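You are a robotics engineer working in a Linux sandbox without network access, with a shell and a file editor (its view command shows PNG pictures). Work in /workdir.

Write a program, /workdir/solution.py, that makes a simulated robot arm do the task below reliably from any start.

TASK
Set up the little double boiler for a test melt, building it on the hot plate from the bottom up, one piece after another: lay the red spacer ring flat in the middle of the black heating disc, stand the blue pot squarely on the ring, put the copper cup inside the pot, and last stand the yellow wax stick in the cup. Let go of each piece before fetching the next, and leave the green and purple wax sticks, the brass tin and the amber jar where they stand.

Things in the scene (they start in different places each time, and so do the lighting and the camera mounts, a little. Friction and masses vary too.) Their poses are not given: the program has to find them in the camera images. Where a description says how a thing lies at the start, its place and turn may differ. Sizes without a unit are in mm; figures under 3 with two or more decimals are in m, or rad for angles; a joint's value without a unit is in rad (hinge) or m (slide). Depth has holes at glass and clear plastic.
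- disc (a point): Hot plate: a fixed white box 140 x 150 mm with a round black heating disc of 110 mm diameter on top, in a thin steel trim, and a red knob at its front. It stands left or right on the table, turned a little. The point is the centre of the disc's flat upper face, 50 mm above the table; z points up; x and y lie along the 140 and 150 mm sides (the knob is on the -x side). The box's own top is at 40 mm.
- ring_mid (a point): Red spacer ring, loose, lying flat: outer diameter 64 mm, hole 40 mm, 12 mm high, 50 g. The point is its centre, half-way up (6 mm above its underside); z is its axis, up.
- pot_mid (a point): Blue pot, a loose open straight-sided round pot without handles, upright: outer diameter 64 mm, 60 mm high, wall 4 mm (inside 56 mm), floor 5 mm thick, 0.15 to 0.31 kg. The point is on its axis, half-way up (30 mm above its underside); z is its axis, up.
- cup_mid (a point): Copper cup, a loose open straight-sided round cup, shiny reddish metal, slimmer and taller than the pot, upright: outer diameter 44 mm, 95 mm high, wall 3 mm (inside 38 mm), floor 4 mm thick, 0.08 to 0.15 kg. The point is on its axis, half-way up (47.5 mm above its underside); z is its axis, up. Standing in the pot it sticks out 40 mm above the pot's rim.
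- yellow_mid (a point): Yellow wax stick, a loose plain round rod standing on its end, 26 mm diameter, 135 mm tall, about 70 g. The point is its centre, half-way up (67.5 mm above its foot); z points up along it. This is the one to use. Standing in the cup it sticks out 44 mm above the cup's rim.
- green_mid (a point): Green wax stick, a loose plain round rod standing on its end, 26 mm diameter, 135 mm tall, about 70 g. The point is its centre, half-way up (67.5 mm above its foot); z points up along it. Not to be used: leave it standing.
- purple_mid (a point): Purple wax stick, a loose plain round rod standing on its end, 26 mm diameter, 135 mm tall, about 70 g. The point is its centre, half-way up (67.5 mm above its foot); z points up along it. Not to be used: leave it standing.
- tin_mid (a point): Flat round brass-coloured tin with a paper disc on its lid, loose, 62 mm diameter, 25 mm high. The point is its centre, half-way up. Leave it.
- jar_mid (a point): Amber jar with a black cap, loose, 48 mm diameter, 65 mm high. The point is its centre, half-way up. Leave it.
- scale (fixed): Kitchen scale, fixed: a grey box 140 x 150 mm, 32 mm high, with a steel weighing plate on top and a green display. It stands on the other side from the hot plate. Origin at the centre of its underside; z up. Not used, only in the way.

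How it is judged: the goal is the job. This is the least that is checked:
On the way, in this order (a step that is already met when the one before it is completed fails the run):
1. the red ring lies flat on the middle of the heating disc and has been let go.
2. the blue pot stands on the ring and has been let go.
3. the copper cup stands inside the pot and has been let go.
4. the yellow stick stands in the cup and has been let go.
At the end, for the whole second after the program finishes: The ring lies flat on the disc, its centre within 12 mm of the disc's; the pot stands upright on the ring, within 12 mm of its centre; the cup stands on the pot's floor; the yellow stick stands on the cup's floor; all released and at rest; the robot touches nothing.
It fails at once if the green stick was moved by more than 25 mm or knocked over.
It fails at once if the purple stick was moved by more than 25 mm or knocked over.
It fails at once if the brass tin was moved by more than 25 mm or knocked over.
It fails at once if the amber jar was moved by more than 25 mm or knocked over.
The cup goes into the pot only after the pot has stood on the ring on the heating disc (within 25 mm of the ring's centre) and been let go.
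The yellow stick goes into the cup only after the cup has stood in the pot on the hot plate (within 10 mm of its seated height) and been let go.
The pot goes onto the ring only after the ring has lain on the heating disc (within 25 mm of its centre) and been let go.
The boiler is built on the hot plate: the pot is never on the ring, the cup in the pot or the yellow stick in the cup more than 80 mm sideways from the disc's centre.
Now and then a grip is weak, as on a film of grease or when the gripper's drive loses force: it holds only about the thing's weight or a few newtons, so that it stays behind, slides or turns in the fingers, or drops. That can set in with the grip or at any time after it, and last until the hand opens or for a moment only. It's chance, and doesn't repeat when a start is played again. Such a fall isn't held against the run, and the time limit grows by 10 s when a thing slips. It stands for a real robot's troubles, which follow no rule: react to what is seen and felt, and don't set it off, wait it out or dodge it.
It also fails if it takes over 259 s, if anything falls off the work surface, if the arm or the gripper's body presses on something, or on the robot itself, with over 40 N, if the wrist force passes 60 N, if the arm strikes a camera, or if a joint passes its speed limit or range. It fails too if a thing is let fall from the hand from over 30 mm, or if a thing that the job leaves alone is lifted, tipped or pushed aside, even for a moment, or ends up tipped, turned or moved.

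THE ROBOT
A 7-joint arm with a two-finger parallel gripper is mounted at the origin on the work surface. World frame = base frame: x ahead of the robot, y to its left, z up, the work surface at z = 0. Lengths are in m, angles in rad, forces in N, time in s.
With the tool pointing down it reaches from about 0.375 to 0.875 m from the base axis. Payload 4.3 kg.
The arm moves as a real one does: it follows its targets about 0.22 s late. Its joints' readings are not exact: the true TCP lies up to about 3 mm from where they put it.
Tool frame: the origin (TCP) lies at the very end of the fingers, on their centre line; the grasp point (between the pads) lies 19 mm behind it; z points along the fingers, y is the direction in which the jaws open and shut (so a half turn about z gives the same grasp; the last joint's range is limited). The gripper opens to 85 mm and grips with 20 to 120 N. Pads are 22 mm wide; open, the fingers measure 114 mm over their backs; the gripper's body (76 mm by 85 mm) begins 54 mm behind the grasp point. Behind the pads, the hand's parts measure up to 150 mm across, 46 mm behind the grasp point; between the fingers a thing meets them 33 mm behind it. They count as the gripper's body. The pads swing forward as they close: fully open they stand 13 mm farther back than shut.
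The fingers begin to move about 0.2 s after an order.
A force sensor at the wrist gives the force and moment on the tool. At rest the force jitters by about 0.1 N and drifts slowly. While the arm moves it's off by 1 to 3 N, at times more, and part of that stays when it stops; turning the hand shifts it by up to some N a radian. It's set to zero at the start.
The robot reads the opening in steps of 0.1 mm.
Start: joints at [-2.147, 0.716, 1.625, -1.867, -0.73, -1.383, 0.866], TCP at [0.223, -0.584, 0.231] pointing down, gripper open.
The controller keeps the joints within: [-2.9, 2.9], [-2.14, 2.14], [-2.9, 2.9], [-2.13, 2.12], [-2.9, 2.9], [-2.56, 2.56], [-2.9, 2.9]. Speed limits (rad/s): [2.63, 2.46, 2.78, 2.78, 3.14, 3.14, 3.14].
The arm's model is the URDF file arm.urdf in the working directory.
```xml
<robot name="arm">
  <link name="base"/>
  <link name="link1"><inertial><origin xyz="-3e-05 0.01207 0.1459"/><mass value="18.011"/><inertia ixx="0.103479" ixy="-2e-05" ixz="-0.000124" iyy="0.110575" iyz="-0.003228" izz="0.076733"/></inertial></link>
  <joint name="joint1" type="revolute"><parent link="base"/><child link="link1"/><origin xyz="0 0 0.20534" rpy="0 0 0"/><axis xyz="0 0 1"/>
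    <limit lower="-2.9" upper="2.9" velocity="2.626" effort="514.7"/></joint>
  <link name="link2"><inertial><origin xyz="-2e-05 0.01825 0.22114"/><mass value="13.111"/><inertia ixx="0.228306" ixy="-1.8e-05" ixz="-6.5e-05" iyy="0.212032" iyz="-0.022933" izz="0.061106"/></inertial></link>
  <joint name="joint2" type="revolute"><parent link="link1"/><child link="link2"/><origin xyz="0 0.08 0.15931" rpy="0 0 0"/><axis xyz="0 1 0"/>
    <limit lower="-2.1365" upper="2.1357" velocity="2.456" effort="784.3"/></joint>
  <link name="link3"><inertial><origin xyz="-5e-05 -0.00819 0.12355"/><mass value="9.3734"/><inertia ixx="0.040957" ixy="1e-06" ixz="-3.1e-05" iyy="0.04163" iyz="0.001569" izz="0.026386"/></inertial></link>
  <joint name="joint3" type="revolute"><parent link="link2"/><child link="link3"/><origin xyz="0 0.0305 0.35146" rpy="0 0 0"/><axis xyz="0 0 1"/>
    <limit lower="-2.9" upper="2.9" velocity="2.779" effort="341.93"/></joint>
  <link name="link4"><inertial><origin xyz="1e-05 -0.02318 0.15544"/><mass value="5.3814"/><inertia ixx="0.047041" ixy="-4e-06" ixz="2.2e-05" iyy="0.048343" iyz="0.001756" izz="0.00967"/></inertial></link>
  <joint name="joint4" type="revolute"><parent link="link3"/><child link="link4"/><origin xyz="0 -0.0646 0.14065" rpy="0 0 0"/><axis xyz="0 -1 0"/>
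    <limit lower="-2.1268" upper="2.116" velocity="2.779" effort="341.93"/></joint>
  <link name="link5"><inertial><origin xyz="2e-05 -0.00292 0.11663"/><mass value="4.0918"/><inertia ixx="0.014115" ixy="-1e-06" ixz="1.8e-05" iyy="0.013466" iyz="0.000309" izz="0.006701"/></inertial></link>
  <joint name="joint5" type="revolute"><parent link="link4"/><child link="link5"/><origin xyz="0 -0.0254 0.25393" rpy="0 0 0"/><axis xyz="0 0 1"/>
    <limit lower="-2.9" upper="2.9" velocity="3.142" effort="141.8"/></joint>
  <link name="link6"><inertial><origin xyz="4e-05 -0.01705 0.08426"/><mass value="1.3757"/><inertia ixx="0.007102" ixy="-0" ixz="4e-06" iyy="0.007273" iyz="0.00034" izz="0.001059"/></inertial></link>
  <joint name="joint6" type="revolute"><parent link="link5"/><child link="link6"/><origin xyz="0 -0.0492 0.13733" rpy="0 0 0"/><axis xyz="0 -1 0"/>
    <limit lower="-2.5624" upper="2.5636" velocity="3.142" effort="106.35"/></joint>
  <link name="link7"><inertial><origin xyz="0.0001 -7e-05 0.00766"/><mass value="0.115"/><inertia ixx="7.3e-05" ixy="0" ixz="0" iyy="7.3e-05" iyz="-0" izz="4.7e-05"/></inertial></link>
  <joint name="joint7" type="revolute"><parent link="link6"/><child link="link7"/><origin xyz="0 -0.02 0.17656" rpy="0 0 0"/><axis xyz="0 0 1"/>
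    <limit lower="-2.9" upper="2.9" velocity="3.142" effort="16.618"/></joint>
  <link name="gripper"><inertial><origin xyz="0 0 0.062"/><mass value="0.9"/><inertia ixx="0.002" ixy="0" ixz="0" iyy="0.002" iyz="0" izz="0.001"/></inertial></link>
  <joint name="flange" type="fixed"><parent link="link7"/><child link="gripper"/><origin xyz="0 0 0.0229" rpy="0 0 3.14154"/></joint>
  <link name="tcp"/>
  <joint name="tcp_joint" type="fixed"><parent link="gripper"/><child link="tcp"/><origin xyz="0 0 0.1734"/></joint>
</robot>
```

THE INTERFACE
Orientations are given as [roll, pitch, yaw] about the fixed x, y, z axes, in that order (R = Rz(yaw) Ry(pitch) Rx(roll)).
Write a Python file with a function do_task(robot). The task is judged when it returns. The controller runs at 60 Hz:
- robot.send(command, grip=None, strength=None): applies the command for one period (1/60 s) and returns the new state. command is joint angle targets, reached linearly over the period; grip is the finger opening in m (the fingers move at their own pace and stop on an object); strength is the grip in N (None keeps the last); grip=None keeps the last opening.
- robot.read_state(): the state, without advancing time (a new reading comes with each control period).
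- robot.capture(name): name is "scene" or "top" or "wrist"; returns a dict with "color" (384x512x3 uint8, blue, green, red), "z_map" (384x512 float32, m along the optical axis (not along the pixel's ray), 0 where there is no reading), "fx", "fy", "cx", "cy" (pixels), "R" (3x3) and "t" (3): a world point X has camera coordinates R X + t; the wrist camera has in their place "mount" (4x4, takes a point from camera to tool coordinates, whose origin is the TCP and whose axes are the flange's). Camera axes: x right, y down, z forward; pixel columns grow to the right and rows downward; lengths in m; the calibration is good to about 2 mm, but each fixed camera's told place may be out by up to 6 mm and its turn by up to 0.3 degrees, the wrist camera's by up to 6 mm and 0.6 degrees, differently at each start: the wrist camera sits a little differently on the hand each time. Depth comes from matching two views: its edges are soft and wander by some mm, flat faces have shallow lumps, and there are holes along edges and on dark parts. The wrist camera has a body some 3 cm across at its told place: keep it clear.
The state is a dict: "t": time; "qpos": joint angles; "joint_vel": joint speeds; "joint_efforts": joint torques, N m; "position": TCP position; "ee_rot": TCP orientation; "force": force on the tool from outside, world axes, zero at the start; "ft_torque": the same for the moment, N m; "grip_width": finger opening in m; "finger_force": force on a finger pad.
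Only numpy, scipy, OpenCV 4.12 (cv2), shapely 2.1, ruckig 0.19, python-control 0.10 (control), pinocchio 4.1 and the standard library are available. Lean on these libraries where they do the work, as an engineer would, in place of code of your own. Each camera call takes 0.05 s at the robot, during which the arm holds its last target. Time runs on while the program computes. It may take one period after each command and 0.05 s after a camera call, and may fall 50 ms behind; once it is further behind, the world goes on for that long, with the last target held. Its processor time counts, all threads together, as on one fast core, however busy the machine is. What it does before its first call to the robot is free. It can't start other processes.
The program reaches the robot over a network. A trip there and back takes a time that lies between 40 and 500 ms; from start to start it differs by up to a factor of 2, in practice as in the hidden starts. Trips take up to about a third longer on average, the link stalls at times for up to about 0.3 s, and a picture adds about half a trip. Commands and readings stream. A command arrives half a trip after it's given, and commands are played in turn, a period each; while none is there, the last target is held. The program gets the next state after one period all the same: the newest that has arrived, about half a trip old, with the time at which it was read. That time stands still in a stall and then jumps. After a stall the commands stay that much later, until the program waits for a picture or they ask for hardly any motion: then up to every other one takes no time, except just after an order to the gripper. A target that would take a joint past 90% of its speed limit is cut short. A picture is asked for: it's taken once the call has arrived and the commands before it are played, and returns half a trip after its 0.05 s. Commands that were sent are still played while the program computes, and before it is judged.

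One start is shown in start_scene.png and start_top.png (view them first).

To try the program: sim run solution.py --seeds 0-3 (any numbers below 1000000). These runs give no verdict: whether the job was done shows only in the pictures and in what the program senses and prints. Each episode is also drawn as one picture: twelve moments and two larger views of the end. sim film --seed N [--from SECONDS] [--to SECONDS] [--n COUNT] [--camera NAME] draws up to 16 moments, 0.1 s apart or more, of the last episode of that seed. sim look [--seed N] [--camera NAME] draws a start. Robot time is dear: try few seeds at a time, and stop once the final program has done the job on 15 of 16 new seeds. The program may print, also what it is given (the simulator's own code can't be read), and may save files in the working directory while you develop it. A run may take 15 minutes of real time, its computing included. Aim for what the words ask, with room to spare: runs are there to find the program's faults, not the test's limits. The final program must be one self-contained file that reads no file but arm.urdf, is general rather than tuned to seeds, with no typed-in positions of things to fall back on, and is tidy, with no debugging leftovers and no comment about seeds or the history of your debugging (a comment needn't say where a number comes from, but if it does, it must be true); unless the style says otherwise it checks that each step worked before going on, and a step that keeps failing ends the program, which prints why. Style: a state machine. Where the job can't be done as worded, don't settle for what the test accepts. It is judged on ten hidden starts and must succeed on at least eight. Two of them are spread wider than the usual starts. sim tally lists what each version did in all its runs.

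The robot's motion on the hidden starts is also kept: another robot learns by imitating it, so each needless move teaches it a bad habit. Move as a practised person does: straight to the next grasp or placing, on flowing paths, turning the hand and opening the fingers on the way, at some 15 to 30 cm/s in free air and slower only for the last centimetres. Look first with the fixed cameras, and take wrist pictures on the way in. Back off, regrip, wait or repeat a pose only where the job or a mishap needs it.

View /workdir/start_scene.png

View /workdir/start_top.png

```bash
cd /workdir; ls -la; sim --help; sim run --help; sim look --help; sim film --help; nproc; python3 -V; python3 -c "import matplotlib"
```

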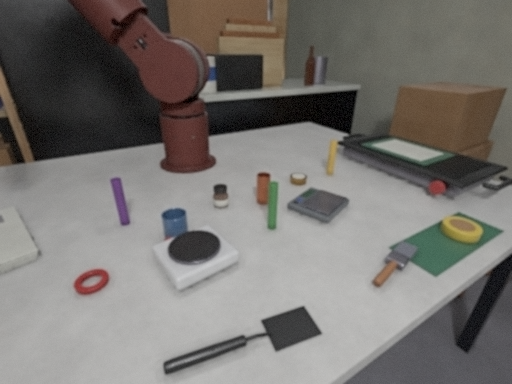

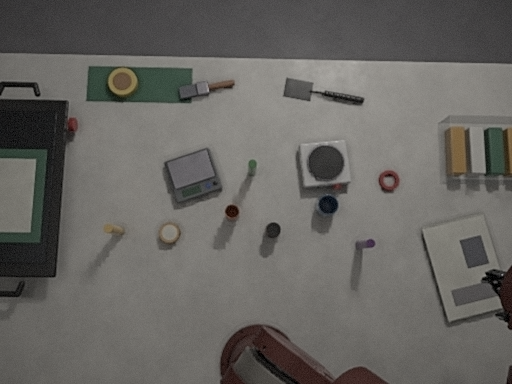

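```text
total 532
drwxr-xr-x  3 agent agent   4096 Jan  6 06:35 .
drwxr-xr-x 23 root  root    4096 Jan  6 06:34 ..
-rw-r--r--  1 agent agent   3497 Jan  1  1970 arm.urdf
drwxr-xr-x  2 agent agent   4096 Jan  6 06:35 pics
-rw-r--r--  1 agent agent 264157 Jan  1  1970 start_scene.png
-rw-r--r--  1 agent agent 261287 Jan  1  1970 start_top.png
usage: sim [-h] {run,look,film,tally} ...

positional arguments:
  {run,look,film,tally}

options:
  -h, --help            show this help message and exit
usage: sim run [-h] [--seeds SEEDS] [--film] program

positional arguments:
  program

options:
  -h, --help     show this help message and exit
  --seeds SEEDS
  --film
usage: sim look [-h] [--seed SEED] [--camera CAMERA]

options:
  -h, --help       show this help message and exit
  --seed SEED
  --camera CAMERA
usage: sim film [-h] [--seed SEED] [--from START] [--to STOP] [--n N]
                [--camera CAMERA]

options:
  -h, --help       show this help message and exit
  --seed SEED
  --from START
  --to STOP
  --n N
  --camera CAMERA
4
Python 3.13.15
```

```bash
cd /workdir; ls pics; mkdir -p dev; cat > dev/grab.py <<'E'
import pickle, os, time, numpy as np
def do_task(robot):
    s=robot.read_state(); print(s)
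    d={'s':s}
    for n in ['top','scene','wrist','top','scene']:
        c=robot.capture(n); d.setdefault(n,[]).append(c); print(n, robot.read_state()['t'])
    for i in range(20):
        s2=robot.send(s['qpos'])
    print(s2['t'])
    i=0
    while os.path.exists(f'/workdir/dev/g{i}.pk'): i+=1
    pickle.dump(d,open(f'/workdir/dev/g{i}.pk','wb')); print(i)
    for n in ['top','scene','wrist']: print({k:v for k,v in d[n][0].items() if k not in('color','z_map')})
E
time sim run dev/grab.py --seeds 0-1; ls dev pics; sim look --seed 5; sim tally
```

```text
seed 0: ran (6.34 s)
  peaks (forces smoothed over 0.04 s; joint_speed as a share of its limit): {'wrist_N': 0.04, 'joint_speed': 0.0}
  printed:
    {'t': 0.0, 'qpos': array([-2.14740366,  0.71621429,  1.62432013, -1.86708073, -0.72986118,
           -1.38331057,  0.86590665]), 'joint_vel': array([-3.62985000e-03, -1.35019342e-03, -3.09638426e-03,  2.84042928e-05,
            1.50126085e-03,  5.66797845e-03,  6.71377141e-04]), 'joint_efforts': array([-3.25308016e-02, -1.15041485e+02,  2.09326441e+01,  2.38051744e+01,
           -1.67795204e+00,  2.29625512e-02,  3.15413078e-02]), 'position': array([ 0.22286664, -0.58368267,  0.23090917]), 'ee_rot': array([-3.14131279e+00,  7.19447950e-04, -1.20599711e+00]), 'force': array([0., 0., 0.]), 'ft_torque': array([-0.00216594, -0.00140101, -0.00325792]), 'finger_force': 0.0, 'grip_width': 0.085455}
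    top 0.5833
    scene 1.4583
    wrist 2.3333
    top 3.2917
    scene 4.1667
    4.425
    1
    {'fx': 464.4564833593774, 'fy': 464.4564833593774, 'cx': 251.13360652842525, 'cy': 195.86412804446516, 'R': array([[-0.00732674, -0.99997243,  0.0012069 ],
           [-0.99068187,  0.00709451, -0.13601139],
           [ 0.13599908, -0.00219218, -0.99070654]]), 't': array([0.02439477, 0.51494014, 1.38461544])}
    {'fx': 285.2224544849354, 'fy': 285.2224544849354, 'cx': 259.77122249364066, 'cy': 190.25708476926334, 'R': array([[ 0.51605129,  0.85654878,  0.00390549],
           [ 0.43375329, -0.25738944, -0.8634864 ],
           [-0.73861299,  0.44729729, -0.50435701]]), 't': array([-0.28720047, -0.15238981,  1.20849955])}
    {'fx': 379.3612179577267, 'fy': 379.3612179577267, 'cx': 258.1417223151382, 'cy': 191.99246671955007, 'mount': array([[-1.40847519e-03, -9.54054591e-01, -2.99629526e-01,
             7.70307218e-02],
           [ 9.99998984e-01, -1.40915534e-03, -2.13806145e-04,
            -7.87745914e-03],
           [-2.18241813e-04, -2.99629523e-01,  9.54055607e-01,
            -1.42889073e-01],
           [ 0.00000000e+00,  0.00000000e+00,  0.00000000e+00,
             1.00000000e+00]])}
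seed 1: ran (5.89 s)
  peaks (forces smoothed over 0.04 s; joint_speed as a share of its limit): {'wrist_N': 0.04, 'joint_speed': 0.0}
  printed:
    {'t': 0.0, 'qpos': array([-2.14739925,  0.71621834,  1.62431398, -1.86708513, -0.72985994,
           -1.3832989 ,  0.86589793]), 'joint_vel': array([-3.10262352e-03, -1.12269298e-05,  3.78230917e-03,  3.14745030e-03,
            1.95383561e-03,  2.93126141e-03,  1.70430992e-03]), 'joint_efforts': array([-2.79410339e-02, -1.15007333e+02,  2.09490623e+01,  2.38458288e+01,
           -1.64752966e+00,  3.60794005e-02,  3.10065757e-02]), 'position': array([ 0.22287013, -0.58368086,  0.23090471]), 'ee_rot': array([-3.14130435e+00,  7.20997824e-04, -1.20598597e+00]), 'force': array([0., 0., 0.]), 'ft_torque': array([ 0.00321494, -0.00735564,  0.00217624]), 'finger_force': 0.0, 'grip_width': 0.085455}
    top 0.525
    scene 1.3667
    wrist 2.15
    top 2.9917
    scene 3.725
    4.1
    0
    {'fx': 464.4564833593774, 'fy': 464.4564833593774, 'cx': 251.13360652842525, 'cy': 195.86412804446516, 'R': array([[-0.01999299, -0.99979036, -0.00441788],
           [-0.98949129,  0.02041956, -0.1431434 ],
           [ 0.1432036 ,  0.00150959, -0.9896921 ]]), 't': array([0.04689209, 0.50999912, 1.40407818])}
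    {'fx': 285.2224544849354, 'fy': 285.2224544849354, 'cx': 259.77122249364066, 'cy': 190.25708476926334, 'R': array([[ 0.54227201,  0.84015667,  0.00882243],
           [ 0.39452038, -0.24534096, -0.88552893],
           [-0.74181853,  0.48367819, -0.46450046]]), 't': array([-0.30723695, -0.13471847,  1.19970238])}
    {'fx': 379.3612179577267, 'fy': 379.3612179577267, 'cx': 258.1417223151382, 'cy': 191.99246671955007, 'mount': array([[-1.40847519e-03, -9.54054591e-01, -2.99629526e-01,
             7.70304164e-02],
           [ 9.99998984e-01, -1.40915534e-03, -2.13806145e-04,
            -7.87555512e-03],
           [-2.18241813e-04, -2.99629523e-01,  9.54055607e-01,
            -1.42887015e-01],
           [ 0.00000000e+00,  0.00000000e+00,  0.00000000e+00,
             1.00000000e+00]])}
seed 0 drawn, picture: /workdir/pics/film_2_0.png
seed 1 drawn, picture: /workdir/pics/film_2_1.png
2 run
dev:
g0.pk
g1.pk
grab.py

pics:
film_2_0.png
film_2_1.png
picture: /workdir/pics/look_1.png
version 1, dev/grab.py: 2 runs, on seeds 0-1; peak wrist force 0 N, highest fall 0 mm, largest shift of a thing to be left alone 0 mm
The program as it stands hasn't run.

real	0m19.248s
user	0m0.070s
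sys	0m0.004s
```

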